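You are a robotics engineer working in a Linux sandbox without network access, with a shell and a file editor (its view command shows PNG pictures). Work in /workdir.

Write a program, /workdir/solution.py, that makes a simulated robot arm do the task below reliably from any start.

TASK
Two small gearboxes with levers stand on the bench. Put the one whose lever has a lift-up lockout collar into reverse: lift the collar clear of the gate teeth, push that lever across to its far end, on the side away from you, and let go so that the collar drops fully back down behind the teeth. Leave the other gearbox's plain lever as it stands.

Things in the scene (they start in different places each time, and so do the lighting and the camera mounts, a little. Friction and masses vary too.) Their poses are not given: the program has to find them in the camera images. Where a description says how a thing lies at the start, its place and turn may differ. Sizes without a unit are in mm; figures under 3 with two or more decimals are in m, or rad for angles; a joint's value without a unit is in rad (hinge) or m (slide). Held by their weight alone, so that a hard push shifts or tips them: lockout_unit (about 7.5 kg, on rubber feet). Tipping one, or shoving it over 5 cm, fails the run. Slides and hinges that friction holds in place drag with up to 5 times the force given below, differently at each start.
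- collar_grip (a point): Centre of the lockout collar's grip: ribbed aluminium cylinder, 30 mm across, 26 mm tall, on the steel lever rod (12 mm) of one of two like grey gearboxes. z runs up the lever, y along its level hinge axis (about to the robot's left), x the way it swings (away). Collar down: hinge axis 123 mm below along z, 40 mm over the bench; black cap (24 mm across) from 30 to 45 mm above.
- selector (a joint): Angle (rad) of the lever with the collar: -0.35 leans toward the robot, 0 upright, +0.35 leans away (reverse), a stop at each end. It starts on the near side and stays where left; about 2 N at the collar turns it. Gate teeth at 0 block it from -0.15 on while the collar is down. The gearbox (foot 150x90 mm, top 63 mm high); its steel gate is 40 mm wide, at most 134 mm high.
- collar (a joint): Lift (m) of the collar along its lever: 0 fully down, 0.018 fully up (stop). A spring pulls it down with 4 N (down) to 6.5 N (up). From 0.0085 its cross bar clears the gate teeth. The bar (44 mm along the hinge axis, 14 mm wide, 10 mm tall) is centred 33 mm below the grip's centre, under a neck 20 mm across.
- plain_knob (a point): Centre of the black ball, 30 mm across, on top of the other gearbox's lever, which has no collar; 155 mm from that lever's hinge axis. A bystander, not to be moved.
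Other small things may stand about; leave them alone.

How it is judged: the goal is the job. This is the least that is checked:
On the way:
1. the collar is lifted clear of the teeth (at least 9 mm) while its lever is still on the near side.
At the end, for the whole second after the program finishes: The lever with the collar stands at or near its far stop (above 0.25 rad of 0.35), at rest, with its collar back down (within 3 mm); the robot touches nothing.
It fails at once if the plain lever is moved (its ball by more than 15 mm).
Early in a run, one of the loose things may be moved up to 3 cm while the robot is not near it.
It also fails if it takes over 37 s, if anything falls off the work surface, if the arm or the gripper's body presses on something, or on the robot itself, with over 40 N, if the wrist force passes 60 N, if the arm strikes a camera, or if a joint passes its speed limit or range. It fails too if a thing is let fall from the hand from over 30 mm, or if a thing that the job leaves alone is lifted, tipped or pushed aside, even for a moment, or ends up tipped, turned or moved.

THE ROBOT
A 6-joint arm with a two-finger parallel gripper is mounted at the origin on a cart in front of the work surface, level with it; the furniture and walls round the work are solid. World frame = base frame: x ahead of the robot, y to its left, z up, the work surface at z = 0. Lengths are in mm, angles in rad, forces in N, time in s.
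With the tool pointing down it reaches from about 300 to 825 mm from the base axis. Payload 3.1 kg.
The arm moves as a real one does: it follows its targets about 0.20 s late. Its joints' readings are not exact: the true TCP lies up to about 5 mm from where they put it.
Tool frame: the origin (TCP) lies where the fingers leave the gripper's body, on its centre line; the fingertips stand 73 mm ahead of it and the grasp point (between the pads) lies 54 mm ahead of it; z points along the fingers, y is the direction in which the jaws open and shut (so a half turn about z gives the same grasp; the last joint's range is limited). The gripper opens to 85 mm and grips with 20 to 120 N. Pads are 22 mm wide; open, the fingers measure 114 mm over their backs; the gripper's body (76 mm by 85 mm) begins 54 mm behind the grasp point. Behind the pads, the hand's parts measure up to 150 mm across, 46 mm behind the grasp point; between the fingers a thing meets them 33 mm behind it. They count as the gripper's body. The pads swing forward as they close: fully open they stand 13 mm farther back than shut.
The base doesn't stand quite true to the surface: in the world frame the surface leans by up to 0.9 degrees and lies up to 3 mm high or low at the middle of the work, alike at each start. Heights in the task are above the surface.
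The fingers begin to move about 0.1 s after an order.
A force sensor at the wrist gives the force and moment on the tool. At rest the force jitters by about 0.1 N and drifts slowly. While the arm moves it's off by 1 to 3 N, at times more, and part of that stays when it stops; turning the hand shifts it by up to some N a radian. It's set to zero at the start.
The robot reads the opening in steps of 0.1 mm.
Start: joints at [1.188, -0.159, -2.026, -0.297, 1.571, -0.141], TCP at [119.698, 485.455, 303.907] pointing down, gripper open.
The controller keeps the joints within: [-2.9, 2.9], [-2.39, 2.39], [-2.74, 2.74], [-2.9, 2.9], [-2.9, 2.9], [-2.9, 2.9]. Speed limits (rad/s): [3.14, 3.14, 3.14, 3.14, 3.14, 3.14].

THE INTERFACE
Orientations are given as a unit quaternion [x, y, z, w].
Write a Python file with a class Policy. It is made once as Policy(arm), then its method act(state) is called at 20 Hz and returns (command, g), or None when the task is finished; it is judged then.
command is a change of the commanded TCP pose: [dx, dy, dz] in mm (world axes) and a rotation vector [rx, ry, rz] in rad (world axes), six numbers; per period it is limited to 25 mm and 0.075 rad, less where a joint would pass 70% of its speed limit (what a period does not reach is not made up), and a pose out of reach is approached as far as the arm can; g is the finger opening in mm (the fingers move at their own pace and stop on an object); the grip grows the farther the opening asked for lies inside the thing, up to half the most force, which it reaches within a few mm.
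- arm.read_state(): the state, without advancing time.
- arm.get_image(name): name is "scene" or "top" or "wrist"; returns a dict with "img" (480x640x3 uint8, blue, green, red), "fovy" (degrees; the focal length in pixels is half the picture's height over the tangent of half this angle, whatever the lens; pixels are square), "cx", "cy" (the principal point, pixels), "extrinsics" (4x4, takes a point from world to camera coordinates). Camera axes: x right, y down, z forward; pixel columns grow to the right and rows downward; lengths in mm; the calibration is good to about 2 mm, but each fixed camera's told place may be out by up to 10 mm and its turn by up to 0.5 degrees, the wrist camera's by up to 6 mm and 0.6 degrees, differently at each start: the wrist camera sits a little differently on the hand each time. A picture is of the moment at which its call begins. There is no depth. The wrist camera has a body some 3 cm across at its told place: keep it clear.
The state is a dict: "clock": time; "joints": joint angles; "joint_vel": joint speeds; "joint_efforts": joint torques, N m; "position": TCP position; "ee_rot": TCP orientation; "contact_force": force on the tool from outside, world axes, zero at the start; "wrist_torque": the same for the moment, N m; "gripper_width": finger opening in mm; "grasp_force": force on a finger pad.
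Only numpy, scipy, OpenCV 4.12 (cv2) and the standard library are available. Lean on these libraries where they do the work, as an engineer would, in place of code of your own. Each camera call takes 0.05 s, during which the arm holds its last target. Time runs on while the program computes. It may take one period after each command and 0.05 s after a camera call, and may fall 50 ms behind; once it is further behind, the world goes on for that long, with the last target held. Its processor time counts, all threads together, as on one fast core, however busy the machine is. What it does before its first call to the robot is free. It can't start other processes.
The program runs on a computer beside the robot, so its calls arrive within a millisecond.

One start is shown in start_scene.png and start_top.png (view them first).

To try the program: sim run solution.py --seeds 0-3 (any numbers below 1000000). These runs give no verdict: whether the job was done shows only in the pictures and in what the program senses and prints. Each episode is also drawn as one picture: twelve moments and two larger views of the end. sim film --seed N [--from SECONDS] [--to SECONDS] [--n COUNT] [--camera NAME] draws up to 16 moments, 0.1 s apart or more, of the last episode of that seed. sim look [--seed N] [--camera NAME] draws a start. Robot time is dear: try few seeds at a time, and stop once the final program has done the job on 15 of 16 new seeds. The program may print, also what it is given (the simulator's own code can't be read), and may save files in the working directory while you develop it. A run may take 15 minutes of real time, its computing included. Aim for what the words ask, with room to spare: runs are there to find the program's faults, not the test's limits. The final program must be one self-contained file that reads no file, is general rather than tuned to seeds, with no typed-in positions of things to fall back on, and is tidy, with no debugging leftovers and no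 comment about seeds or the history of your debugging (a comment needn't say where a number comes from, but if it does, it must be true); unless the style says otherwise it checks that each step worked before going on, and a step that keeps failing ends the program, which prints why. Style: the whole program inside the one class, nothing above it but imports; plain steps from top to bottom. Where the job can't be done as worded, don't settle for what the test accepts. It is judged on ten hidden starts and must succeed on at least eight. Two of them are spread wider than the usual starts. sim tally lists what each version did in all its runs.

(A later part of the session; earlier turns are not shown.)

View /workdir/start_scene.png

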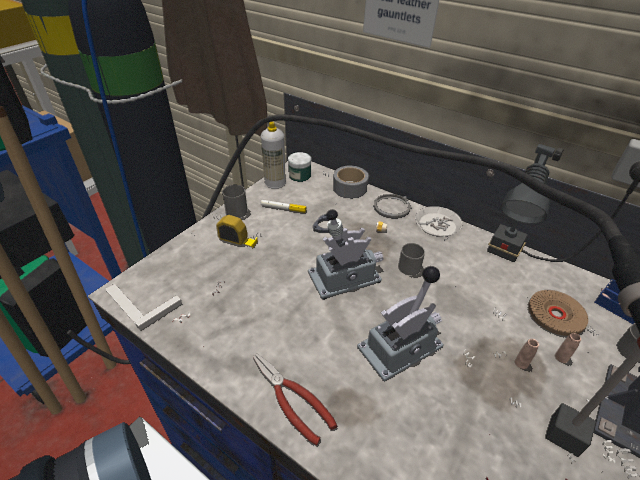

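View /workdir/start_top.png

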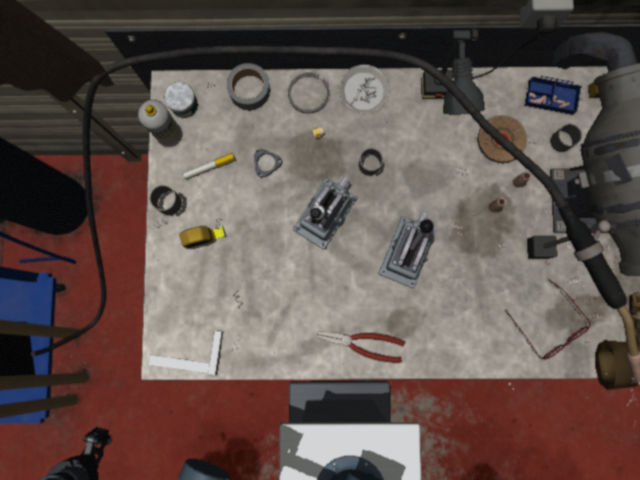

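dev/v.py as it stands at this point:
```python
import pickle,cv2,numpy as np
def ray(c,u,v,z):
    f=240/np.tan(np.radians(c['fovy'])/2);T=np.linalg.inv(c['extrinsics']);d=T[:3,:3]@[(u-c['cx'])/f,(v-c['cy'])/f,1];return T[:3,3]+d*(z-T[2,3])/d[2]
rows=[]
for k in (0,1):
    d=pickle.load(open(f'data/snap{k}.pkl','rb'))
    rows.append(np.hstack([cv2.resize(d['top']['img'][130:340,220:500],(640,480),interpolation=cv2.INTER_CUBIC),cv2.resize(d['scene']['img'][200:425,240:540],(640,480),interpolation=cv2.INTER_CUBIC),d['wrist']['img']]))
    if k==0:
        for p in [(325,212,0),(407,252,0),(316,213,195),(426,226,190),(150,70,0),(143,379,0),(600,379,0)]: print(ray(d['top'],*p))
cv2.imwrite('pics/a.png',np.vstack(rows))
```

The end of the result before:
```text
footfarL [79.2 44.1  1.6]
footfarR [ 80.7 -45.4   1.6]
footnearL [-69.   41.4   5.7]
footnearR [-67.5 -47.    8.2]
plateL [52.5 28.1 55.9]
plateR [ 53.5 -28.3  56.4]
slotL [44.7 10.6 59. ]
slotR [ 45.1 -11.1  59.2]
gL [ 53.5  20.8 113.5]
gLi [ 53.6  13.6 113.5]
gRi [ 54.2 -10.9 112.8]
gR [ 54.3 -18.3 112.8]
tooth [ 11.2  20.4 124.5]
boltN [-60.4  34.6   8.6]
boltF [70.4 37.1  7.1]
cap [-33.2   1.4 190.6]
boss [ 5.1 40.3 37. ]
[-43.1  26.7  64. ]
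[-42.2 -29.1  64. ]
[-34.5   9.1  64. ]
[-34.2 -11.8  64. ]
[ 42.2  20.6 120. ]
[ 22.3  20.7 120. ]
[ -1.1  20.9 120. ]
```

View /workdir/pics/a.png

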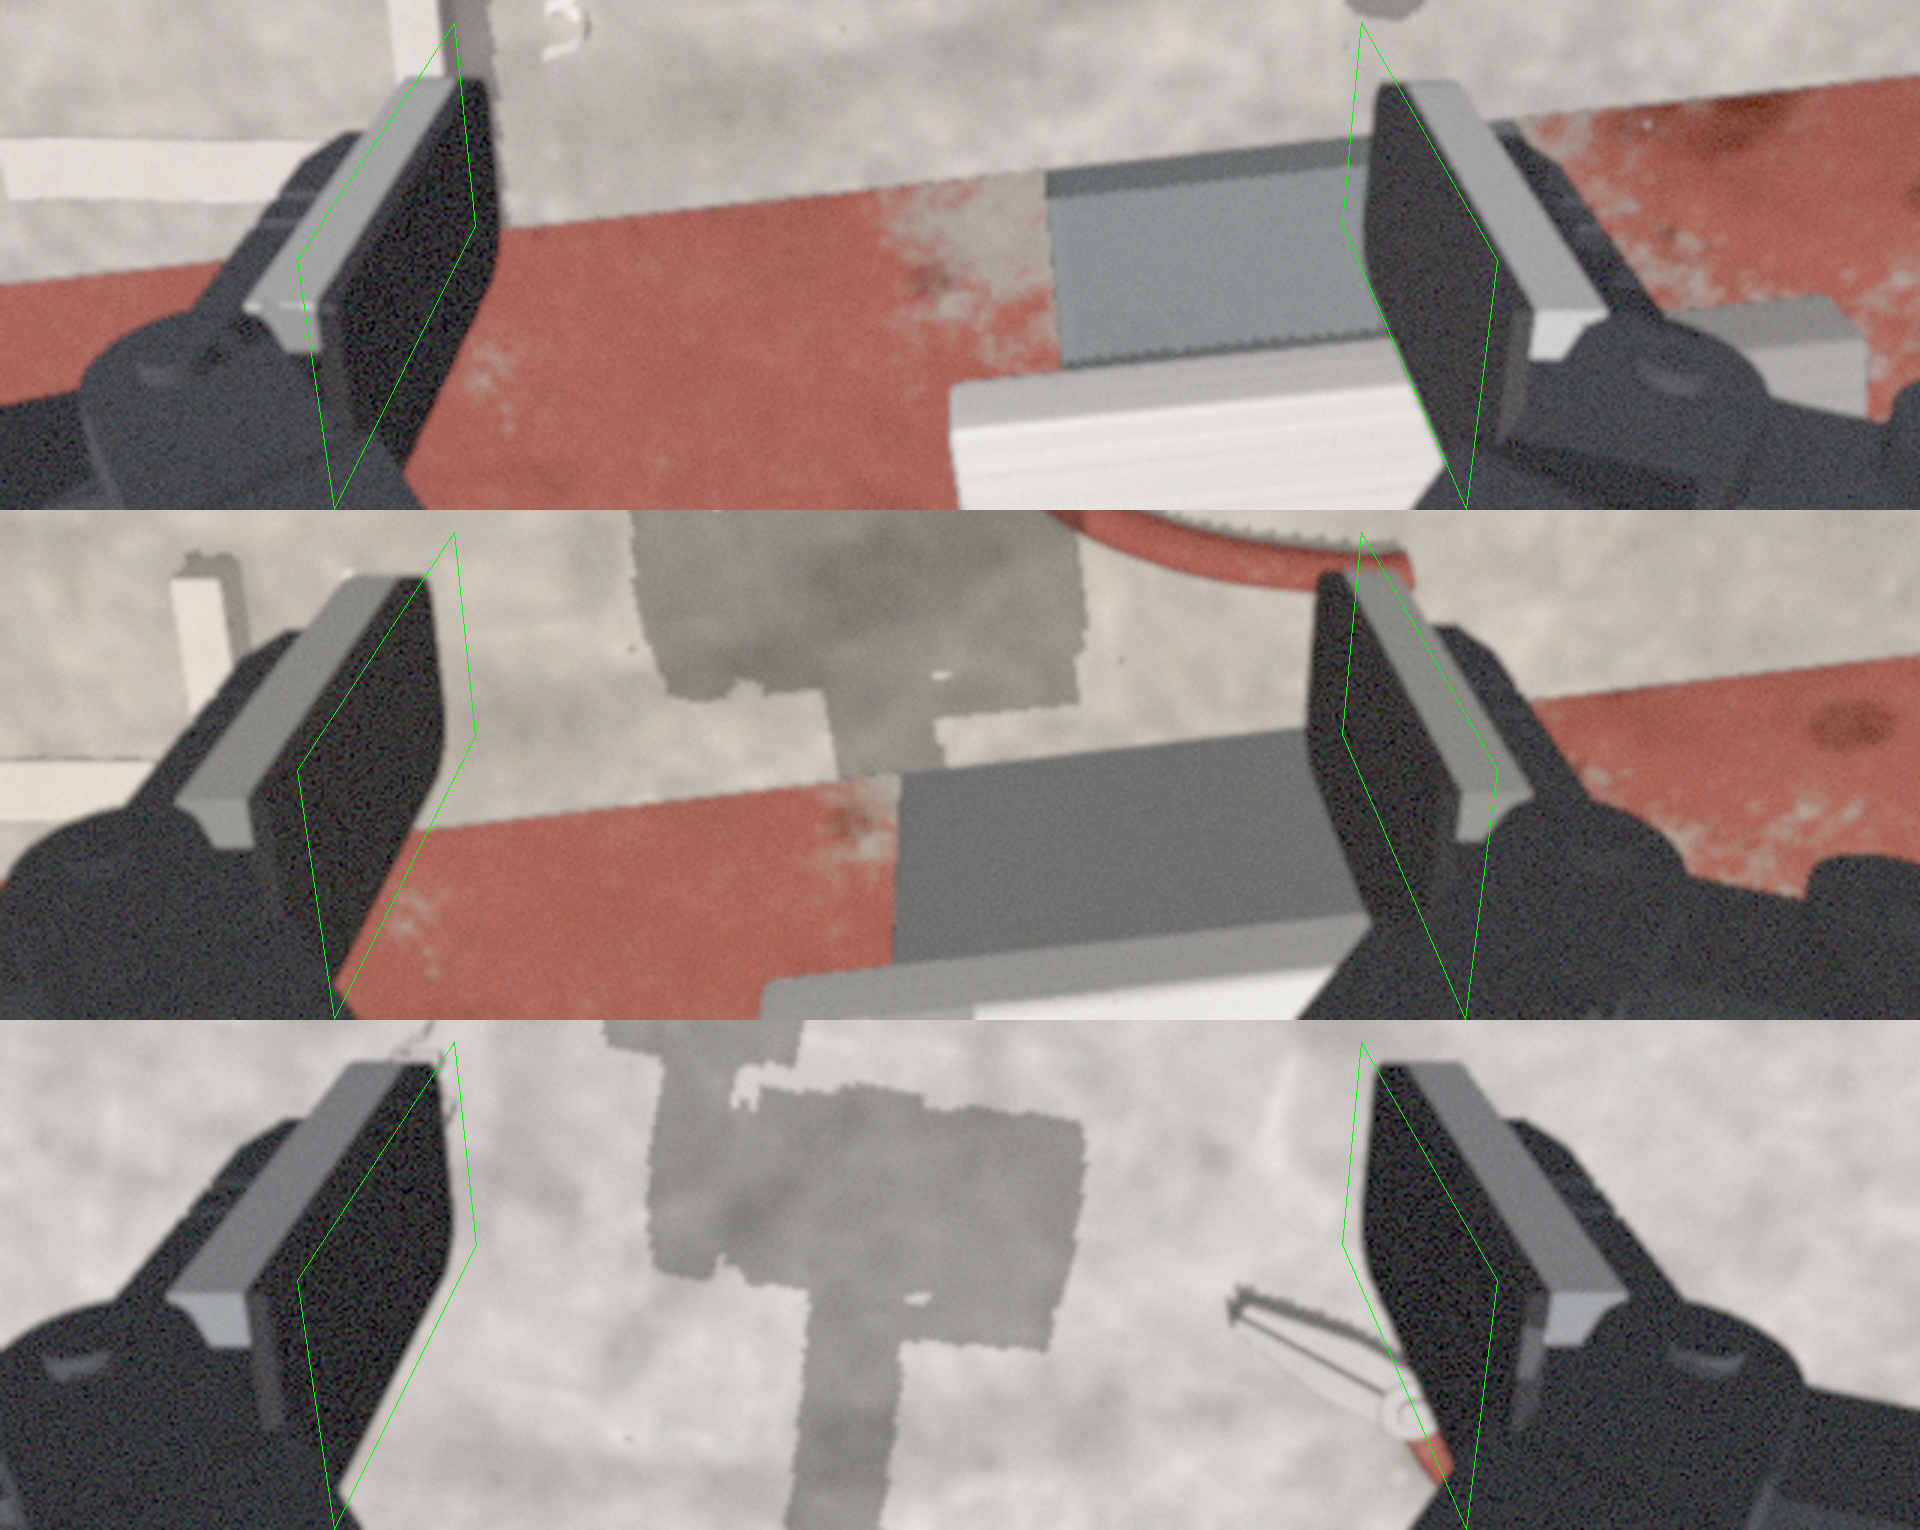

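```bash
cd /workdir; cat > solution.py <<'E'
import cv2
import numpy as np
from scipy import ndimage, optimize
from scipy.spatial.transform import Rotation


class Policy:
    """Lift the lockout collar, swing its lever into reverse and let go. Units: mm, rad, N, s.

    A gearbox's frame has its origin on the bench under the hinge, x the way the lever
    swings (away from the robot) and y along the hinge axis.
    """

    PERIOD = 0.05
    HINGE_HEIGHT = 40.0
    FAR_STOP = 0.35
    CAP_ALONG = 160.5       # hinge to the centre of the cap
    CAP_RADIUS = 12.0
    BALL_RADIUS = 15.0
    HOLD_ALONG = 129.0      # hinge to where the pads hold: the upper half of the grip
    HOLD_AHEAD = 66.0       # TCP to that place; keeps the palm 6 mm off the cap
    STANDOFF = 70.0         # this far back, the fingertips are clear of the cap
    LIFT = 14.5             # the teeth need 8.5, the collar's stop is at 18
    WIDE, AJAR, SHUT = 85.0, 56.0, 22.0

    class Failed(Exception):
        """A step did not work; the message says why."""

    def __init__(self, arm):
        self.arm = arm
        self.state = None
        self.position = self.rotation = None    # commanded TCP pose
        self.opening = self.WIDE
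        self.mount_error = np.zeros(3)          # of the wrist camera, in its own axes
        self.force_zero = np.zeros(3)
        self.commands = self.steps()

    def act(self, state):
        self.state = state
        try:
            return next(self.commands, None)
        except self.Failed as reason:
            print(f"Stopped: {reason}")
            return None

    # ------------------------------------------------------------------ the job

    def steps(self):
        self.take_pose_as_read()
        boxes = self.find_gearboxes()
        yield from self.pick_collar_lever(boxes)
        for _ in range(2):
            yield from self.aim_at_collar()
            try:
                yield from self.reach_collar()
                yield from self.grip_collar()
                yield from self.lift_collar()
                yield from self.swing_lever()
                yield from self.seat_collar()
                trouble = None
            except self.Failed as reason:
                trouble = reason
            yield from self.let_go()
            self.measure_lever()
            if trouble is None and self.angle > 0.28:
                print(f"In reverse: lever at {self.angle:.2f} rad, collar down.")
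                return
            print(f"Try failed: {trouble or 'the lever is short of its far stop'}")
            if self.state["clock"] > 23:
                raise self.Failed("no time for another try")
        raise self.Failed("both tries failed")

    def find_gearboxes(self):
        """Rough (x, y, yaw) of both gearboxes, left one first, from the top camera."""
        view = self.photograph("top")
        x, y = np.mgrid[900:240:-3.0, 500:-500:-3.0]
        pixels = self.project(view, np.dstack([x, y, np.full_like(x, 15.0)]))
        plan = np.log(cv2.remap(view["colour"], pixels.astype(np.float32), None, cv2.INTER_LINEAR) + 8)
        plan -= np.median(plan, axis=(0, 1))
        darker = np.clip(-plan.mean(axis=2) / 0.5, 0, 1)
        bluer = np.clip((plan[..., 0] - plan[..., 2]) / 0.12, 0, 1)

        # Match a foot-sized patch that is bluer and darker than the bench round it.
        dx, dy = 3.0 * np.mgrid[40:-41:-1, 40:-41:-1]
        yaws = np.radians(np.arange(-60, 61, 4))
        matches = []
        for yaw in yaws:
            outside_by = np.maximum(abs(dx * np.cos(yaw) + dy * np.sin(yaw)) - 75,
                                    abs(dy * np.cos(yaw) - dx * np.sin(yaw)) - 45)
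            foot, rim = outside_by < 0, (outside_by >= 0) & (outside_by < 25)
            matches.append(cv2.filter2D(bluer + darker / 2, -1, foot / foot.sum() - rim / rim.sum()))
        match, yaw = np.max(matches, axis=0), yaws[np.argmax(matches, axis=0)]
        peaks = (match == ndimage.maximum_filter(match, 51)) & (match > 0.35)
        peaks &= (x > 320) & (np.hypot(x, y) < 825) & (abs(y) < 400)
        if not peaks.any():
            raise self.Failed("no gearbox in the top picture")
        found = np.column_stack([x[peaks], y[peaks], yaw[peaks]])[np.argsort(-match[peaks])[:2]]
        return found[np.argsort(-found[:, 1])]

    def pick_collar_lever(self, boxes):
        """Look down on each gearbox in turn until one has the small cap, not the ball."""
        for box in boxes:
            for _ in range(2):
                turn = Rotation.from_euler("z", box[2])
                above = np.r_[box[:2], 0] + turn.apply([-20, 0, 370])
                yield from self.travel(above, turn * Rotation.from_euler("x", np.pi))
                view = self.photograph("wrist")
                self.calibrate_on_pads(view)
                self.box, match = self.fit_gearbox(view, box, 45.0, 0.12)
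                off_centre = np.linalg.norm(self.box[:2] - box[:2])
                box = self.box
                if match > 0.25 and off_centre < 30:
                    break
            self.cap, radius, match = self.fit_knob(view)
            if match > 0.4 and radius < (self.CAP_RADIUS + self.BALL_RADIUS) / 2:
                self.place_lever()
                # Lean the hand off the lever's line to keep the elbow within its range.
                self.lean = np.interp(np.hypot(*box[:2]), [450, 560, 600, 700], [0.3, 0, 0, -0.3])
                return
        raise self.Failed("no lever with a collar was seen")

    def aim_at_collar(self):
        """Stand off over the lever and measure it again from close by."""
        for _ in range(3):
            expected = self.cap
            yield from self.travel(*self.hand_pose(self.angle, back=self.STANDOFF))
            self.measure_lever()
            if np.linalg.norm(self.cap - expected) < 12:
                return
        raise self.Failed("the measurements of the lever do not agree")

    def reach_collar(self):
        """Slide the half-open fingers down past the cap, stopping at any touch."""
        self.opening = self.AJAR
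        self.lift = self.side = 0.0
        yield from self.travel(*self.hand_pose(self.angle, back=self.STANDOFF - 10))
        yield from self.zero_force()
        for back in np.r_[self.ramp(self.STANDOFF - 10, 8, 1.1), self.ramp(8, 0, 0.5)]:
            yield self.command(*self.hand_pose(self.angle, back))
            if np.linalg.norm(self.lever_force()) > 10:
                raise self.Failed("the hand met something on the way to the collar")
        yield from self.wait(0.3)

    def grip_collar(self):
        """Close slowly, giving way sideways so that both pads bear alike."""
        yield from self.zero_force()
        for self.opening in np.r_[self.ramp(40, self.SHUT, 1.0), np.full(8, self.SHUT)]:
            yield self.follow_lever()
        width = self.state["gripper_width"]
        if not 27 < width < 33 or self.state["grasp_force"] < 10:
            raise self.Failed(f"the fingers closed to {width:.1f} mm, not on the 30 mm grip")

    def lift_collar(self):
        """Raise the collar; the hand must then feel its spring and nothing harder."""
        for lift in np.r_[self.ramp(0, self.LIFT, 1.0), np.full(5, self.LIFT)]:
            self.lift = lift
            yield self.follow_lever()
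            if self.lever_force()[2] < -25:
                raise self.Failed("the collar does not lift")
        if self.lever_force()[2] > -2:
            raise self.Failed("the collar's spring is not felt after the lift")

    def swing_lever(self):
        """Carry the raised collar over the teeth, then creep on until the far stop is felt."""
        drags = []
        for self.angle in self.ramp(self.angle, self.FAR_STOP - 0.05, 3.0):
            yield self.follow_lever()
            drags.append(-self.lever_force()[0])
            if drags[-1] > 28:
                raise self.Failed(f"the lever is blocked near {self.angle:.2f} rad")
        drag = np.median(drags[-25:-5])
        while -self.lever_force()[0] < drag + 5:
            if self.angle > self.FAR_STOP + 0.1:
                raise self.Failed("the far stop was not felt")
            self.angle += 0.05 * self.PERIOD
            yield self.follow_lever()
        for self.angle in self.ramp(self.angle, self.angle - 0.012, 0.2):
            yield self.follow_lever()

    def seat_collar(self):
        """Lower the collar until it rests; it must go down about as far as it went up."""
        while self.lever_force()[2] < 2:
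            if self.lift < -8:
                raise self.Failed("the collar's seat was not felt")
            self.lift -= (15 if self.lift > 5 else 5) * self.PERIOD
            yield self.follow_lever()
        if self.lift > 4:
            raise self.Failed(f"the collar rests {self.lift:.0f} mm up")

    def let_go(self):
        """Open the fingers and draw the hand straight back."""
        self.opening = self.AJAR
        yield from self.wait(0.6)
        if self.state["gripper_width"] < 45:
            raise self.Failed("the fingers do not open")
        self.opening = self.WIDE
        yield from self.travel(self.position - self.rotation.apply([0, 0, self.STANDOFF]), self.rotation)

    # ------------------------------------------------------------------ motion and force

    def hand_pose(self, angle, back=0.0, lift=0.0, side=0.0):
        """TCP pose that holds the collar with the lever at this angle."""
        lever = Rotation.from_euler("ZY", [self.box[2], angle])
        hand = lever * Rotation.from_euler("YX", [self.lean, np.pi])
        hold = self.hinge + lever.apply([0, side, self.HOLD_ALONG + lift])
        return hold - hand.apply([0, 0, self.HOLD_AHEAD + back]), hand

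    def follow_lever(self):
        """Command for the present angle and lift, giving way to side loads and hard pulls."""
        _, sideways, along = self.lever_force()
        self.side += np.clip(0.015 * (sideways - np.clip(sideways, -2, 2)), -0.3, 0.3)
        self.lift += np.clip(0.015 * (along + 13), -0.3, 0)
        return self.command(*self.hand_pose(self.angle, lift=self.lift, side=self.side))

    def lever_force(self):
        """Force on the hand: along the swing, along the hinge axis and up the lever."""
        lever = Rotation.from_euler("ZY", [self.box[2], self.angle])
        return lever.apply(self.state["contact_force"] - self.force_zero, inverse=True)

    def zero_force(self):
        readings = []
        for command in self.wait(0.15):
            yield command
            readings.append(self.state["contact_force"])
        self.force_zero = np.mean(readings, axis=0)

    def travel(self, position, rotation):
        """Move in a straight line through free space and come to rest."""
        start, start_rotation = self.position, self.rotation
        turn = (rotation * start_rotation.inv()).as_rotvec()
        distance = np.linalg.norm(position - start)
        seconds = max(distance / 240, np.sqrt(distance) / 11, np.linalg.norm(turn) / 0.8, 0.3)
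        for share in self.ramp(0, 1, seconds):
            yield self.command(start + share * (position - start),
                               Rotation.from_rotvec(share * turn) * start_rotation)
        yield from self.wait(0.5)
        self.take_pose_as_read()
        if np.linalg.norm(self.position - position) > 25:
            raise self.Failed(f"the arm did not get to {position.round()}")

    def wait(self, seconds):
        for _ in range(round(seconds / self.PERIOD)):
            yield np.zeros(6), self.opening

    def ramp(self, start, end, seconds):
        """One value per period, easing from start to end."""
        time = np.linspace(0, np.pi, round(seconds / self.PERIOD) + 1)[1:]
        return start + (end - start) * (1 - np.cos(time)) / 2

    def command(self, position, rotation):
        change = np.r_[position - self.position, (rotation * self.rotation.inv()).as_rotvec()]
        self.position, self.rotation = position, rotation
        return change, self.opening

    def take_pose_as_read(self):
        self.position = np.array(self.state["position"])
        self.rotation = Rotation.from_quat(self.state["ee_rot"])

    # ------------------------------------------------------------------ vision

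    def measure_lever(self):
        """Update the gearbox, cap, hinge and lever angle from a close wrist picture."""
        view = self.photograph("wrist")
        self.box, _ = self.fit_gearbox(view, self.box, 36.0, 0.04)
        centre, radius, match = self.fit_knob(view)
        if match < 0.4 or abs(radius - self.CAP_RADIUS) > 1.5:
            raise self.Failed("the lever's cap is not seen")
        # The cap's true size gives its distance.
        self.cap = view["eye"] + (centre - view["eye"]) * self.CAP_RADIUS / radius
        self.place_lever()

    def place_lever(self):
        turn = Rotation.from_euler("z", self.box[2])
        ahead = turn.apply(self.cap - np.r_[self.box[:2], 0], inverse=True)[0]
        self.angle = np.arcsin(ahead / self.CAP_ALONG)
        self.hinge = self.cap - self.CAP_ALONG * turn.apply([np.sin(self.angle), 0, np.cos(self.angle)])

    def calibrate_on_pads(self, view):
        """Find the wrist camera's true place from the outlines of the open, black pads."""
        half = self.state["gripper_width"] / 2
        outline = []
        for y in (half, -half):
            outline += [([-7, y, 60], [7, y, 60], [0, 0, 2.0]),
                        ([-11, y, 34], [-11, y, 55], [-1.0, 0, 0])]
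        points, across = self.edge_points(outline, 16)
        points, across = self.position + self.rotation.apply(points), self.rotation.apply(across)

        def score(shifts, blur):
            moved = points - shifts[:, None]
            return self.contrast(view, moved, across * blur, blur).mean(axis=1)

        shift, match = self.search(score, np.zeros(3), [9, 9, 9], [19, 19, 19])
        if match > 0.4:
            self.mount_error += view["axes"] @ shift
            view["eye"] = view["eye"] + shift

    def fit_gearbox(self, view, guess, reach, turn):
        """Fit (x, y, yaw) of a gearbox to its straight edges; also returns how well they match."""
        inner, foot = [], []
        for s in (1, -1):
            inner += [([-30, 11 * s, 63], [39, 11 * s, 63], [0, s, 0]),         # slot
                      ([39.5 * s, -9, 63], [39.5 * s, 9, 63], [s, 0, 0]),
                      ([-45, 28 * s, 62], [45, 28 * s, 62], [0, s, 0]),         # dark top plate
                      ([48 * s, -26, 62], [48 * s, 26, 62], [s, 0, 0]),
                      ([5, 12 * s, 125], [35, 12 * s, 117], [0, s, 0]),         # bright gate cheeks
                      ([5, 20 * s, 125], [35, 20 * s, 117], [0, -s, 0])]
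            foot += [([-72, 45 * s, 9], [72, 45 * s, 9], [0, s, 0]),
                     ([75 * s, -42, 9], [75 * s, 42, 9], [s, 0, 0])]
        points, across = self.edge_points(inner + foot, 10)
        on_foot = np.arange(len(points)) >= 10 * len(inner)

        def score(poses, blur):
            turns = Rotation.from_euler("z", poses[:, 2:]).as_matrix().transpose(0, 2, 1)
            placed = points @ turns + (poses * [1, 1, 0])[:, None]
            steps = self.contrast(view, placed, across @ turns * blur, blur)
            return np.where(on_foot, abs(steps), steps).mean(axis=1)     # the foot may be the lighter side

        across_count = round(reach * 2 / 3) + 1
        return self.search(score, guess, [reach, reach, turn], [across_count, across_count, round(turn / 0.02) + 1])

    def fit_knob(self, view):
        """Fit a black disc on the arc of the lever's top: its centre, radius and match."""
        turn = Rotation.from_euler("z", self.box[2])
        hinge = np.r_[self.box[:2], self.HINGE_HEIGHT]
        round_about = np.linspace(0, 2 * np.pi, 48, endpoint=False)[:, None]

        def centres(fits):
            angle, side = fits[:, 0], fits[:, 1]
            return hinge + turn.apply(np.column_stack(
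                [self.CAP_ALONG * np.sin(angle), side, self.CAP_ALONG * np.cos(angle)]))

        def score(fits, blur):
            centre, radius = centres(fits)[:, None], fits[:, 2, None, None]
            ray = centre - view["eye"]
            ray /= np.linalg.norm(ray, axis=2, keepdims=True)
            left = turn.apply([0, 1, 0])
            outward = np.cos(round_about) * left + np.sin(round_about) * np.cross(ray, left)
            return self.contrast(view, centre + radius * outward, outward * 0.5 * blur, blur).mean(axis=1)

        fit, match = self.search(score, [0, 0, 13.5], [0.45, 8, 4], [91, 11, 9])
        return centres(fit[None])[0], fit[2], match

    def search(self, score, guess, reach, counts):
        """Maximise score(candidates, blur): on a grid in a blurred picture, then finely."""
        axes = [np.linspace(g - r, g + r, n) for g, r, n in zip(guess, reach, counts)]
        grid = np.stack(np.meshgrid(*axes), axis=-1).reshape(-1, len(axes))
        best = grid[score(grid, 2).argmax()]
        simplex = np.vstack([best, best + np.diag([(axis[1] - axis[0]) / 2 for axis in axes])])
        result = optimize.minimize(lambda fit: -score(fit[None], 1)[0], best, method="Nelder-Mead",
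                                   options={"initial_simplex": simplex, "xatol": 0.01, "maxfev": 150})
        return result.x, -result.fun

    def contrast(self, view, points, across, blur):
        """Step in brightness (-1 to 1) over each edge point, positive if lighter toward `across`."""
        dark, light = (cv2.remap(view["grey"][blur], self.project(view, p).astype(np.float32), None,
                                 cv2.INTER_LINEAR, borderMode=cv2.BORDER_REPLICATE)
                       for p in (points - across, points + across))
        return np.tanh((np.sqrt(light) - np.sqrt(dark)) / 2.5)

    @staticmethod
    def edge_points(edges, count):
        """Points spread along (start, end, direction of the lighter side) edges."""
        return (np.vstack([np.linspace(start, end, count) for start, end, _ in edges]),
                np.repeat([across for _, _, across in edges], count, axis=0).astype(float))

    def photograph(self, name):
        shot = self.arm.get_image(name)
        world_to_camera = np.array(shot["extrinsics"])
        axes = world_to_camera[:3, :3]
        correction = self.mount_error if name == "wrist" else 0
        colour = shot["img"].astype(np.float32)
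        grey = cv2.cvtColor(colour, cv2.COLOR_BGR2GRAY)
        return {"colour": colour,
                "grey": {blur: cv2.GaussianBlur(grey, (0, 0), blur) for blur in (1, 2)},
                "axes": axes,
                "eye": axes.T @ (correction - world_to_camera[:3, 3]),
                "focal": len(grey) / 2 / np.tan(np.radians(shot["fovy"]) / 2),
                "centre": np.array([shot["cx"], shot["cy"]])}

    @staticmethod
    def project(view, points):
        seen = (points - view["eye"]) @ view["axes"].T
        return view["focal"] * seen[..., :2] / seen[..., 2:] + view["centre"]
E
cat > dev/off.py <<'E'
import sys,pickle,glob,time,cv2,numpy as np;sys.path.insert(0,'.')
from solution import *
np.set_printoptions(precision=2,suppress=True,linewidth=150)
class A:
    def get_image(s,n): return s.c
class D(Policy):
    def search(s,*a):
        r=super().search(*a); s.last=r; a[0](r[0][None],1); s.draw.append(s.pts); return r
    def contrast(s,v,p,a,b):
        s.pts=s.project(v,p[0]); return super().contrast(v,p,a,b)
rows=[]
for f in sorted(glob.glob('data/sv_*')):
    l=pickle.load(open(f,'rb'));a=A();p=D(a);a.c=l['top'];B=p.find_gearboxes();print(f,B);row=[]
    for i,c in enumerate(l['w']):
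        p.draw=[];a.c=c;p.state=c['st'];p.take_pose_as_read();t=time.time();v=p.photograph('wrist');p.calibrate_on_pads(v);m=p.last[1]
        p.box,mb=p.fit_gearbox(v,B[i//2],45.,.12);p.cap,r,mk=p.fit_knob(v);p.place_lever()
        print(p.mount_error,'%.2f'%m,p.box,'%.2f'%mb,p.cap,'r %.2f m %.2f a %.3f t %.2f'%(r,mk,p.angle,time.time()-t))
        im=cv2.resize(c['img'],None,fx=2,fy=2)
        for P in p.draw:
            for q in P: cv2.circle(im,tuple((q*2+1).astype(int)),1,(0,255,0),-1)
        row.append(im[:900,230:1000])
    rows.append(np.hstack(row))
cv2.imwrite('pics/a.png',np.vstack(rows[::2]))
E
OMP_NUM_THREADS=1 python3 dev/off.py
```

View /workdir/pics/a.png

```text
data/sv_463_117.pkl [[ 462.    116.     -0.14]
 [ 519.   -103.     -0.07]]
[-2.05 -3.5  -0.97] 0.94 [464.72 118.83  -0.12] 0.44 [436.83 124.77 197.97] r 10.83 m 0.89 a -0.178 t 0.25
[-1.99 -3.4  -0.93] 0.96 [471.1  117.67  -0.12] 0.42 [432.84 124.99 195.72] r 10.90 m 0.95 a -0.245 t 0.17
[-1.95 -3.43 -1.06] 0.94 [ 530.45 -102.64   -0.03] 0.47 [ 521.27 -100.11  200.23] r 14.03 m 0.83 a -0.058 t 0.16
[-2.05 -3.5  -1.16] 0.97 [487.34 -98.77  -0.08] 0.37 [517.59 -99.72 197.63] r 14.15 m 0.89 a 0.189 t 0.16
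data/sv_496_-240.pkl [[ 498.     53.     -0.14]
 [ 498.   -238.      0.42]]
[ 3.19 -1.9  -2.06] 0.90 [495.43  49.12  -0.11] 0.48 [464.78  53.54 197.49] r 11.01 m 0.87 a -0.194 t 0.22
[ 3.21 -1.78 -1.53] 0.91 [494.12  49.23  -0.11] 0.45 [461.97  53.69 197.19] r 10.97 m 0.92 a -0.204 t 0.16
[ 3.14 -1.83 -1.72] 0.92 [ 467.04 -255.58    0.43] 0.33 [ 522.12 -229.73  188.52] r 14.81 m 0.63 a 0.389 t 0.16
[ 3.18 -1.7  -1.58] 0.95 [ 495.21 -242.77    0.45] 0.47 [ 519.91 -230.77  198.13] r 14.04 m 0.92 a 0.172 t 0.17
data/sv_658_-75.pkl [[636.   140.     0.21]
 [660.   -76.    -0.21]]
[0.04 1.47 6.46] 0.99 [631.51 134.2    0.22] 0.54 [602.19 128.46 197.7 ] r 10.85 m 0.91 a -0.187 t 0.18
[0.03 1.42 6.47] 0.99 [630.01 133.93   0.22] 0.53 [598.77 127.43 197.3 ] r 10.90 m 0.94 a -0.200 t 0.16
[0.02 1.19 7.15] 0.98 [657.08 -80.52  -0.18] 0.56 [628.54 -74.44 197.83] r 13.79 m 0.93 a -0.183 t 0.16
[0.02 1.43 6.42] 0.99 [655.99 -80.31  -0.18] 0.55 [623.17 -73.69 196.97] r 14.14 m 0.74 a -0.210 t 0.22
```

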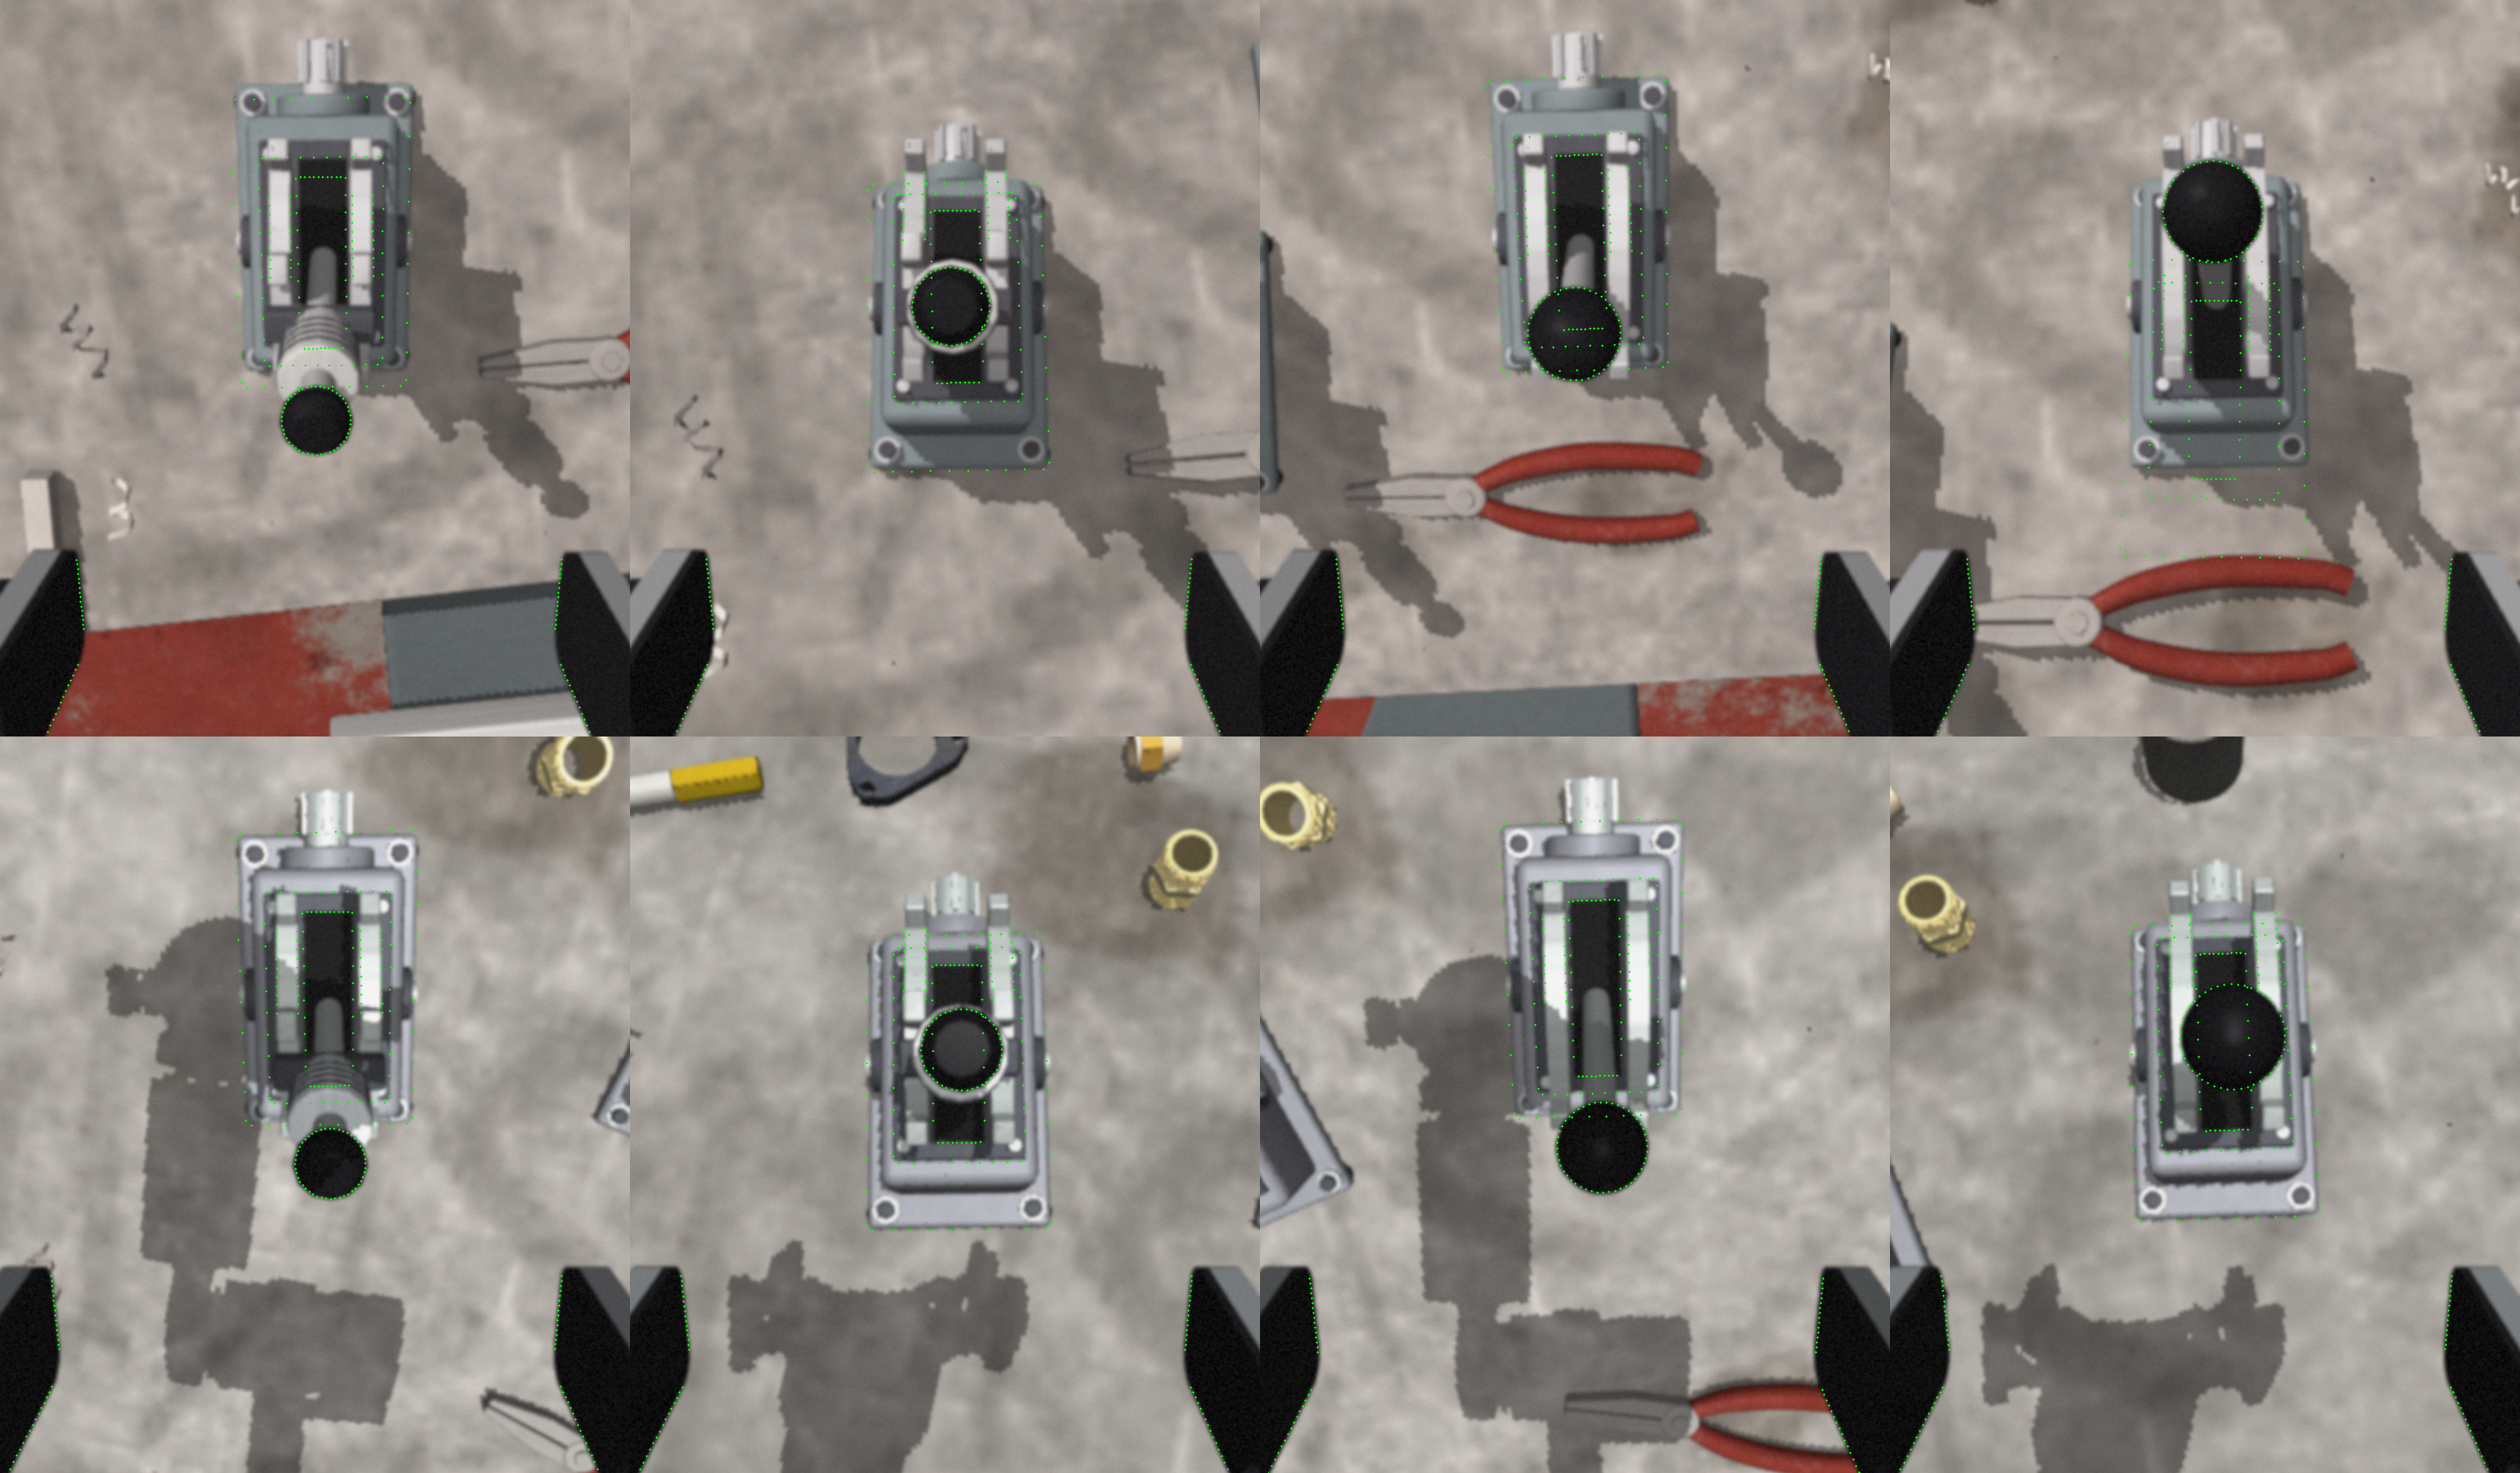

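```bash
cd /workdir; cat > dev/dims.py <<'E'
import sys,pickle,glob,time,cv2,numpy as np;sys.path.insert(0,'.')
from solution import *
np.set_printoptions(precision=2,suppress=True,linewidth=150)
class A:
    def get_image(s,n): return s.c
init=[[472,118,-.12],[530,-102,-.03],[495,49,-.11],[496,-242,.45],[631,134,.22],[657,-80,-.18]]
V=[]
for f in sorted(glob.glob('data/sv_*')):
    l=pickle.load(open(f,'rb'));a=A();p=Policy(a)
    for i,c in enumerate(l['w']):
        a.c=c;p.state=c['st'];p.take_pose_as_read();v=p.photograph('wrist');p.calibrate_on_pads(v);V.append(v)
        L=np.log(cv2.GaussianBlur(v['colour'],(0,0),1.2)+8);v['blue']=L[...,0]-L[...,2]
def samp(im,v,P): 
    uv=p.project(v,P);return ndimage.map_coordinates(im,uv.T[::-1],order=1)
def groups(d):
    fx,fy,fz,bx,by,bz,br,px,py,pz,sx,sy,sz=d;G={k:[] for k in('foot','plate','slot','bolt')}
    for s in(1,-1):
        G['foot']+=[([-65,fy*s,fz],[65,fy*s,fz],[0,s,0]),([fx*s,-38,fz],[fx*s,38,fz],[s,0,0])]
        G['plate']+=[([-45,py*s,pz],[45,py*s,pz],[0,s,0]),([px*s,-26,pz],[px*s,26,pz],[s,0,0])]
        G['slot']+=[([-30,sy*s,sz],[36,sy*s,sz],[0,s,0]),([sx*s,-9,sz],[sx*s,9,sz],[s,0,0])]
    R={k:p.edge_points(g,20) for k,g in G.items() if g}
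    t=np.arange(12)*np.pi/6;n=np.c_[np.cos(t),np.sin(t),0*t]
    R['bolt']=(np.vstack([[bx*s,by*r,bz]+br*n for s in(1,-1) for r in(1,-1)]),np.tile(n,(4,1)))
    return R
def sc(v,pose,G):
    R=Rotation.from_euler('z',pose[3]);o=[]
    for k,(P,N) in G.items():
        P=R.apply(P)+pose[:3];N=R.apply(N)*.8
        d=np.tanh((samp(v['grey'][1],v,P+N)-samp(v['grey'][1],v,P-N))/60)
        o.append((abs(d) if k=='foot' else d).mean())
        if k=='foot': o.append(np.tanh((samp(v['blue'],v,P-N)-samp(v['blue'],v,P+N))/.15).mean())
    return np.array(o)
d=np.array([75,45,9,65,36,12,3.7,48,28,62,39.5,11,63.]);poses=[np.array([x,y,-3,w]) for x,y,w in init]
def nm(f,x,st): return optimize.minimize(f,x,method='Nelder-Mead',options=dict(initial_simplex=np.vstack([x,x+np.diag(st)]),xatol=.02,fatol=1e-4)).x
for it in range(4):
    G=groups(d)
    poses=[nm(lambda q:-sum(sc(v,q,G).sum() for v in V[2*i:2*i+2]),q,[1,1,2,.01]) for i,q in enumerate(poses)]
    for idx in([0,1],[3,4,5,6],[7,8,9],[10,11,12]):
        def f(x):
            e=d.copy();e[idx]=x;G=groups(e);return -sum(sc(v,poses[i//2],G).sum() for i,v in enumerate(V))
        d[idx]=nm(f,d[idx],np.ones(len(idx))*.7)
    print(d)
G=groups(d)
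for i,v in enumerate(V): print(poses[i//2],sc(v,poses[i//2],G),nm(lambda q:-sc(v,q,G).sum(),poses[i//2],[1,1,2,.01]))
for i in range(6):
    O=[];Dr=[]
    for v in V[2*i:2*i+2]:
        p.box=poses[i][[0,1,3]];c,r,m=p.fit_knob(v);O.append(v['eye']);Dr.append((c-v['eye'])/r)
    t=np.linalg.lstsq(np.c_[Dr[0],-Dr[1]],O[1]-O[0],rcond=None)[0];c=O[0]+t[0]*Dr[0]
    print('radius',t,c,'along',np.linalg.norm(c-poses[i][:3]-[0,0,40]),Rotation.from_euler('z',-poses[i][3]).apply(c-poses[i][:3]))
E
OMP_NUM_THREADS=1 python3 dev/dims.py
```

```text
[74.88 43.74  9.   65.66 35.9  12.93  4.   48.02 28.87 59.79 39.75 13.79 62.37]
[74.89 43.75  9.   65.66 35.89 13.1   4.01 48.02 28.89 59.83 39.74 13.81 62.42]
[74.89 43.75  9.   65.66 35.9  13.11  4.02 48.02 28.89 59.92 39.74 13.8  62.45]
[74.89 43.77  9.   65.66 35.9  13.17  4.02 48.02 28.89 59.97 39.74 13.81 62.5 ]
[471.9  116.87  -2.15  -0.13] [0.21 0.27 0.29 0.29 0.35] [471.89 117.05  -2.66  -0.14]
[471.9  116.87  -2.15  -0.13] [0.15 0.32 0.37 0.35 0.29] [471.9  116.75  -2.18  -0.13]
[ 530.54 -102.88    1.39   -0.06] [0.18 0.28 0.28 0.38 0.33] [ 530.46 -103.02    0.68   -0.05]
[ 530.54 -102.88    1.39   -0.06] [0.14 0.35 0.34 0.33 0.35] [ 530.54 -102.61    2.12   -0.05]
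[494.99  49.06  -1.73  -0.12] [0.21 0.27 0.31 0.34 0.42] [495.23  49.25  -0.88  -0.12]
[494.99  49.06  -1.73  -0.12] [0.19 0.3  0.34 0.34 0.33] [494.74  48.91  -1.54  -0.11]
[ 494.84 -242.59    3.5     0.44] [0.21 0.3  0.26 0.38 0.37] [ 494.66 -242.55    2.86    0.44]
[ 494.84 -242.59    3.5     0.44] [0.17 0.33 0.34 0.52 0.27] [ 494.89 -242.65    3.73    0.44]
[630.98 133.95  -3.03   0.22] [0.2  0.24 0.38 0.53 0.53] [631.15 133.95  -2.03   0.22]
[630.98 133.95  -3.03   0.22] [0.22 0.28 0.56 0.46 0.48] [630.71 134.05  -2.63   0.22]
[656.68 -80.8   -1.36  -0.18] [0.2  0.24 0.45 0.55 0.56] [656.82 -80.83  -1.32  -0.18]
[656.68 -80.8   -1.36  -0.18] [0.23 0.28 0.59 0.39 0.5 ] [656.36 -80.67  -0.35  -0.18]
radius [11.13 11.15] [434.21 125.15 190.42] along 157.37096022182317 [-38.46   3.17 192.57]
radius [14.48 14.48] [519.46 -99.97 192.57] along 151.62150233058708 [-11.22   2.3  191.19]
radius [11.27 11.17] [463.11  53.83 192.8 ] along 157.85635237628202 [-32.22   1.07 194.53]
radius [14.61 14.42] [ 522.61 -229.59  192.24] along 151.86689516741936 [ 30.66   0.   188.74]
radius [11.11 11.17] [600.06 127.95 191.69] along 157.88765309710575 [-31.49   0.82 194.71]
radius [14.32 14.68] [625.36 -74.   188.38] along 153.13306047465628 [-32.04   1.02 189.74]
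```

```bash
cd /workdir; python3 - <<'E'
s=open('solution.py').read()
def sub(a,b,new):
    global s
    i=s.index(a);j=s.index(b,i);s=s[:i]+new+s[j:]
def rep(a,b):
    global s
    assert a in s,a
    s=s.replace(a,b)
sub('    def pick_collar_lever','    def reach_collar','''    def pick_collar_lever(self, boxes):
        """Look down on each gearbox in turn until one has the small cap, not the ball."""
        for self.foot, self.yaw in boxes:
            for _ in range(2):
                expected = self.foot
                above = self.foot + Rotation.from_euler("z", self.yaw).apply([-55, 0, 350])
                yield from self.travel(above, Rotation.from_euler("ZYX", [self.yaw, -0.22, np.pi]))
                self.calibrate_on_pads()
                knob = self.measure_lever(reach=48, turn=0.12)
                if knob and np.linalg.norm(self.foot - expected) < 30:
                    break
            if knob == "cap":
                # Lean the hand off the lever's line to keep the elbow within its range.
                self.lean = np.interp(np.hypot(*self.foot[:2]), [450, 560, 600, 700], [0.3, 0, 0, -0.3])
                return
        raise self.Failed("no lever with a collar was seen")

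    def aim_at_collar(self):
        """Stand off over the lever and measure it again from close by."""
        for _ in range(3):
            standoff, rotation = self.hand_pose(self.angle, back=self.STANDOFF)
            yield from self.travel(standoff, rotation)
            if self.measure_lever(reach=36, turn=0.09) == "cap":
                if np.linalg.norm(self.hand_pose(self.angle, back=self.STANDOFF)[0] - standoff) < 12:
                    return
        raise self.Failed("the lever cannot be measured from close by")

''')
sub('    def measure_lever','    def calibrate_on_pads','''    def measure_lever(self, reach, turn):
        """Update foot, yaw, hinge and angle from a wrist picture; returns "cap", "ball" or None."""
        view = self.photograph("wrist")
        pose, match = self.fit_gearbox(view, reach, turn)
        if match < 0.15 or abs(pose[2]) > 20:
            return None
        self.foot, self.yaw = pose[:3], pose[3]
        (angle, side, radius), match = self.fit_knob(view)
        if match < 0.4:
            return None
        self.angle = angle
        self.hinge = self.foot + Rotation.from_euler("z", self.yaw).apply([0, side, self.HINGE_HEIGHT])
        return "cap" if radius < 12.8 else "ball"

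''')
sub('    def calibrate_on_pads','    @staticmethod\n    def edge_points','''    def calibrate_on_pads(self):
        """Find the wrist camera's true place from the outlines of the open, black pads."""
        view = self.photograph("wrist")
        half = self.state["gripper_width"] / 2
        points, across = self.edge_points(
            [edge for y in (half, -half) for edge in (([-7, y, 60], [7, y, 60], [0, 0, 2]),
                                                      ([-11, y, 34], [-11, y, 55], [-1, 0, 0]))])
        points, across = self.position + self.rotation.apply(points), self.rotation.apply(across)

        def score(shifts, blur):
            return self.contrast(view, "light", points - shifts[:, None], across, blur).mean(axis=1)

        shift, match = self.search(score, guess=[0, 0, 0], reach=[9, 9, 9], step=[1, 1, 1])
        if match > 0.4:
            self.mount_error += view["axes"] @ shift

    def fit_gearbox(self, view, reach, turn):
        """Fit (x, y, z, yaw) of a gearbox to its edges; also returns how well they match."""
        foot, plate, gate = [], [], []
        for s in (1, -1):
            foot += [([-65, 44 * s, 12], [65, 44 * s, 12], [0, -s, 0]),
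                     ([75 * s, -38, 12], [75 * s, 38, 12], [-s, 0, 0])]
            plate += [([-45, 29 * s, 63], [45, 29 * s, 63], [0, s, 0]),
                      ([48 * s, -26, 63], [48 * s, 26, 63], [s, 0, 0])]
            gate += [([5, 12 * s, 125], [35, 12 * s, 118], [0, s, 0]),
                     ([39.7 * s, -9, 65], [39.7 * s, 9, 65], [s, 0, 0])]
        ring = np.linspace(0, 2 * np.pi, 10, endpoint=False)
        ring = np.column_stack([np.cos(ring), np.sin(ring), np.zeros(10)])
        bolts = np.vstack([[x, y, 16] + 4 * ring for x in (65.7, -65.7) for y in (36, -36)])
        parts = [("blue", *self.edge_points(foot)), ("light", *self.edge_points(plate)),
                 ("light", *self.edge_points(gate)), ("light", bolts, np.tile(ring, (4, 1)))]

        def score(poses, blur):
            turns = Rotation.from_euler("z", poses[:, 3:]).as_matrix().transpose(0, 2, 1)
            return np.mean([self.contrast(view, tone, points @ turns + poses[:, None, :3], across @ turns * 0.8,
                                          blur).mean(axis=1) for tone, points, across in parts], axis=0)

        return self.search(score, guess=[*self.foot, self.yaw], reach=[reach, reach, 0, turn],
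                           step=[2, 2, 4, 0.03])

    def fit_knob(self, view):
        """Fit a black disc on the arc of the lever's top: (angle, side offset, radius) and match."""
        turn = Rotation.from_euler("z", self.yaw)
        left = turn.apply([0, 1, 0])
        ring = np.linspace(0, 2 * np.pi, 48, endpoint=False)[:, None]

        def score(fits, blur):
            angle, side, radius = fits.T
            centre = self.foot + turn.apply(np.column_stack(
                [self.CAP_ALONG * np.sin(angle), side, self.HINGE_HEIGHT + self.CAP_ALONG * np.cos(angle)]))
            ray = (centre - view["eye"])[:, None]
            ray /= np.linalg.norm(ray, axis=2, keepdims=True)
            outward = np.cos(ring) * left + np.sin(ring) * np.cross(ray, left)
            rim = centre[:, None] + radius[:, None, None] * outward
            return self.contrast(view, "light", rim, outward * 0.5, blur).mean(axis=1)

        return self.search(score, guess=[0, 0, 13], reach=[0.45, 9, 3], step=[0.008, 1, 1])

    @staticmethod
    def search(score, guess, reach, step):
        """Maximise score(candidates, blur): on a grid in a blurred picture, then finely."""
        axes = [g + s * np.arange(-round(r / s), round(r / s) + 1) for g, r, s in zip(guess, reach, step)]
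        grid = np.stack(np.meshgrid(*axes), axis=-1).reshape(-1, len(axes)).astype(float)
        best = grid[score(grid, 2).argmax()]
        options = {"initial_simplex": np.vstack([best, best + np.diag(step) / 2]), "xatol": 0.02, "maxfev": 200}
        result = optimize.minimize(lambda fit: -score(fit[None], 1)[0], best, method="Nelder-Mead", options=options)
        return result.x, -result.fun

    def contrast(self, view, tone, points, across, blur):
        """Rise (-1 to 1) of a tone, "light" or "blue", over edge points in the direction `across`."""
        before, after = (cv2.remap(view[tone, blur], self.project(view, p).astype(np.float32), None,
                                   cv2.INTER_LINEAR, borderMode=cv2.BORDER_REPLICATE)
                         for p in (points - across * blur, points + across * blur))
        return np.tanh(after - before)

''')
sub('    def edge_points','    @staticmethod\n    def project','''    def edge_points(edges, count=12):
        """Points spread along edges given as (start, end, direction in which the tone rises)."""
        return (np.vstack([np.linspace(start, end, count) for start, end, _ in edges]),
                np.repeat([across for _, _, across in edges], count, axis=0).astype(float))

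    def photograph(self, name):
        shot = self.arm.get_image(name)
        world_to_camera = np.array(shot["extrinsics"])
        axes = world_to_camera[:3, :3]
        correction = self.mount_error if name == "wrist" else 0
        view = {"colour": shot["img"].astype(np.float32),
                "axes": axes,
                "eye": axes.T @ (correction - world_to_camera[:3, 3]),
                "focal": len(shot["img"]) / 2 / np.tan(np.radians(shot["fovy"]) / 2),
                "centre": np.array([shot["cx"], shot["cy"]])}
        for blur in (1, 2):     # tones scaled so that a clear edge is a step of about 1
            smooth = cv2.GaussianBlur(view["colour"], (0, 0), blur)
            view["light", blur] = np.sqrt(cv2.cvtColor(smooth, cv2.COLOR_BGR2GRAY)) / 2.5
            view["blue", blur] = np.log((smooth[..., 0] + 8) / (smooth[..., 2] + 8)) / 0.12
        return view

''')
rep('self.box[2]','self.yaw')
rep('''    CAP_RADIUS = 12.0
    BALL_RADIUS = 15.0
''','''    KNOB_DIVIDE = 12.8      # between the radii at which the cap (11.2) and the ball (14.2) fit
''')
rep('radius < 12.8','radius < self.KNOB_DIVIDE')
rep('''            self.measure_lever()
            if trouble is None and self.angle > 0.28:''','''            if self.measure_lever(reach=6, turn=0.03) != "cap":
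                raise self.Failed("the lever is not seen after letting go")
            if trouble is None and self.angle > 0.28:''')
sub('        found = np.column_stack','    def pick_collar','''        found = sorted(zip(match[peaks], x[peaks], y[peaks], yaw[peaks]), reverse=True)[:2]
        return sorted(((np.array([x, y, 0]), yaw) for _, x, y, yaw in found), key=lambda box: -box[0][1])

''')
rep('Rough (x, y, yaw) of','Rough (foot position, yaw) of')
open('solution.py','w').write(s)
E
cat > dev/off.py <<'E'
import sys,pickle,glob,time,cv2,numpy as np;sys.path.insert(0,'.')
from solution import *
np.set_printoptions(precision=2,suppress=True,linewidth=150)
class A:
    def get_image(s,n): return s.c
class D(Policy):
    def search(s,*a,**k):
        r=Policy.search(*a,**k); print(r[0],'%.2f'%r[1],end=' | ');return r
rng=np.random.default_rng(0)
for f in sorted(glob.glob('data/sv_*')):
    l=pickle.load(open(f,'rb'));a=A();p=D(a);a.c=l['top'];B=p.find_gearboxes();print(f,B)
    for i,c in enumerate(l['w']):
        a.c=c;p.state=c['st'];p.take_pose_as_read();t=time.time();p.calibrate_on_pads()
        p.foot,p.yaw=B[i//2];p.foot=p.foot+np.r_[rng.uniform(-25,25,2),0];print(p.measure_lever(48,.12),'%.2f'%(time.time()-t))
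E
OMP_NUM_THREADS=1 python3 dev/off.py
```

```text
data/sv_463_117.pkl [(array([462., 116.,   0.]), np.float64(-0.13962634015954636)), (array([ 519., -103.,    0.]), np.float64(-0.06981317007977318))]
[ 3.91  1.52 -0.04] 0.94 | [471.83 116.81  -5.45  -0.13] 0.36 | [-0.24  3.25 11.14] 0.88 | cap 0.55
[ 0.02 -0.07 -0.19] 0.96 | [472.5  116.99  -6.93  -0.12] 0.42 | [-0.24  2.98 11.22] 0.95 | cap 0.45
[-0.08  0.02  0.6 ] 0.94 | [ 530.31 -103.07   -2.75   -0.05] 0.39 | [-0.06  2.46 14.22] 0.83 | ball 0.47
[ 0.18  0.05 -0.22] 0.97 | [ 530.78 -102.91   -2.2    -0.05] 0.35 | [-0.08  2.49 14.16] 0.89 | ball 0.46
data/sv_496_-240.pkl [(array([498.,  53.,   0.]), np.float64(-0.13962634015954636)), (array([ 498., -238.,    0.]), np.float64(0.4188790204786391))]
[ 2.06 -3.52  1.18] 0.90 | [495.15  49.15  -4.89  -0.12] 0.42 | [-0.2   0.9  11.24] 0.86 | cap 0.48
[-0.18 -0.   -0.41] 0.91 | [495.29  48.86  -6.12  -0.11] 0.44 | [-0.2   1.06 11.24] 0.91 | cap 0.50
[0.07 0.17 0.02] 0.92 | [ 494.72 -242.86   -1.63    0.44] 0.39 | [ 0.2   0.2  14.42] 0.64 | ball 0.51
[-0.04 -0.08 -0.11] 0.94 | [ 495.32 -242.54   -1.27    0.44] 0.42 | [ 0.18  0.18 14.14] 0.92 | ball 0.46
data/sv_658_-75.pkl [(array([636., 140.,   0.]), np.float64(0.20943951023931956)), (array([660., -76.,   0.]), np.float64(-0.20943951023931956))]
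[-3.05 -0.67 -6.15] 0.99 | [631.12 134.04  -6.1    0.22] 0.49 | [-0.2   0.78 11.14] 0.91 | cap 0.49
[-0.17 -0.07  0.27] 0.99 | [631.27 134.19  -7.24   0.22] 0.54 | [-0.2   0.44 11.27] 0.93 | cap 0.46
[ 0.14  0.01 -0.88] 0.98 | [656.81 -80.65  -5.79  -0.18] 0.50 | [-0.19  0.9  14.14] 0.92 | ball 0.47
[-0.6   0.1   0.79] 0.99 | [656.72 -80.53  -4.29  -0.18] 0.55 | [-0.21  0.61 14.41] 0.74 | ball 0.47
```

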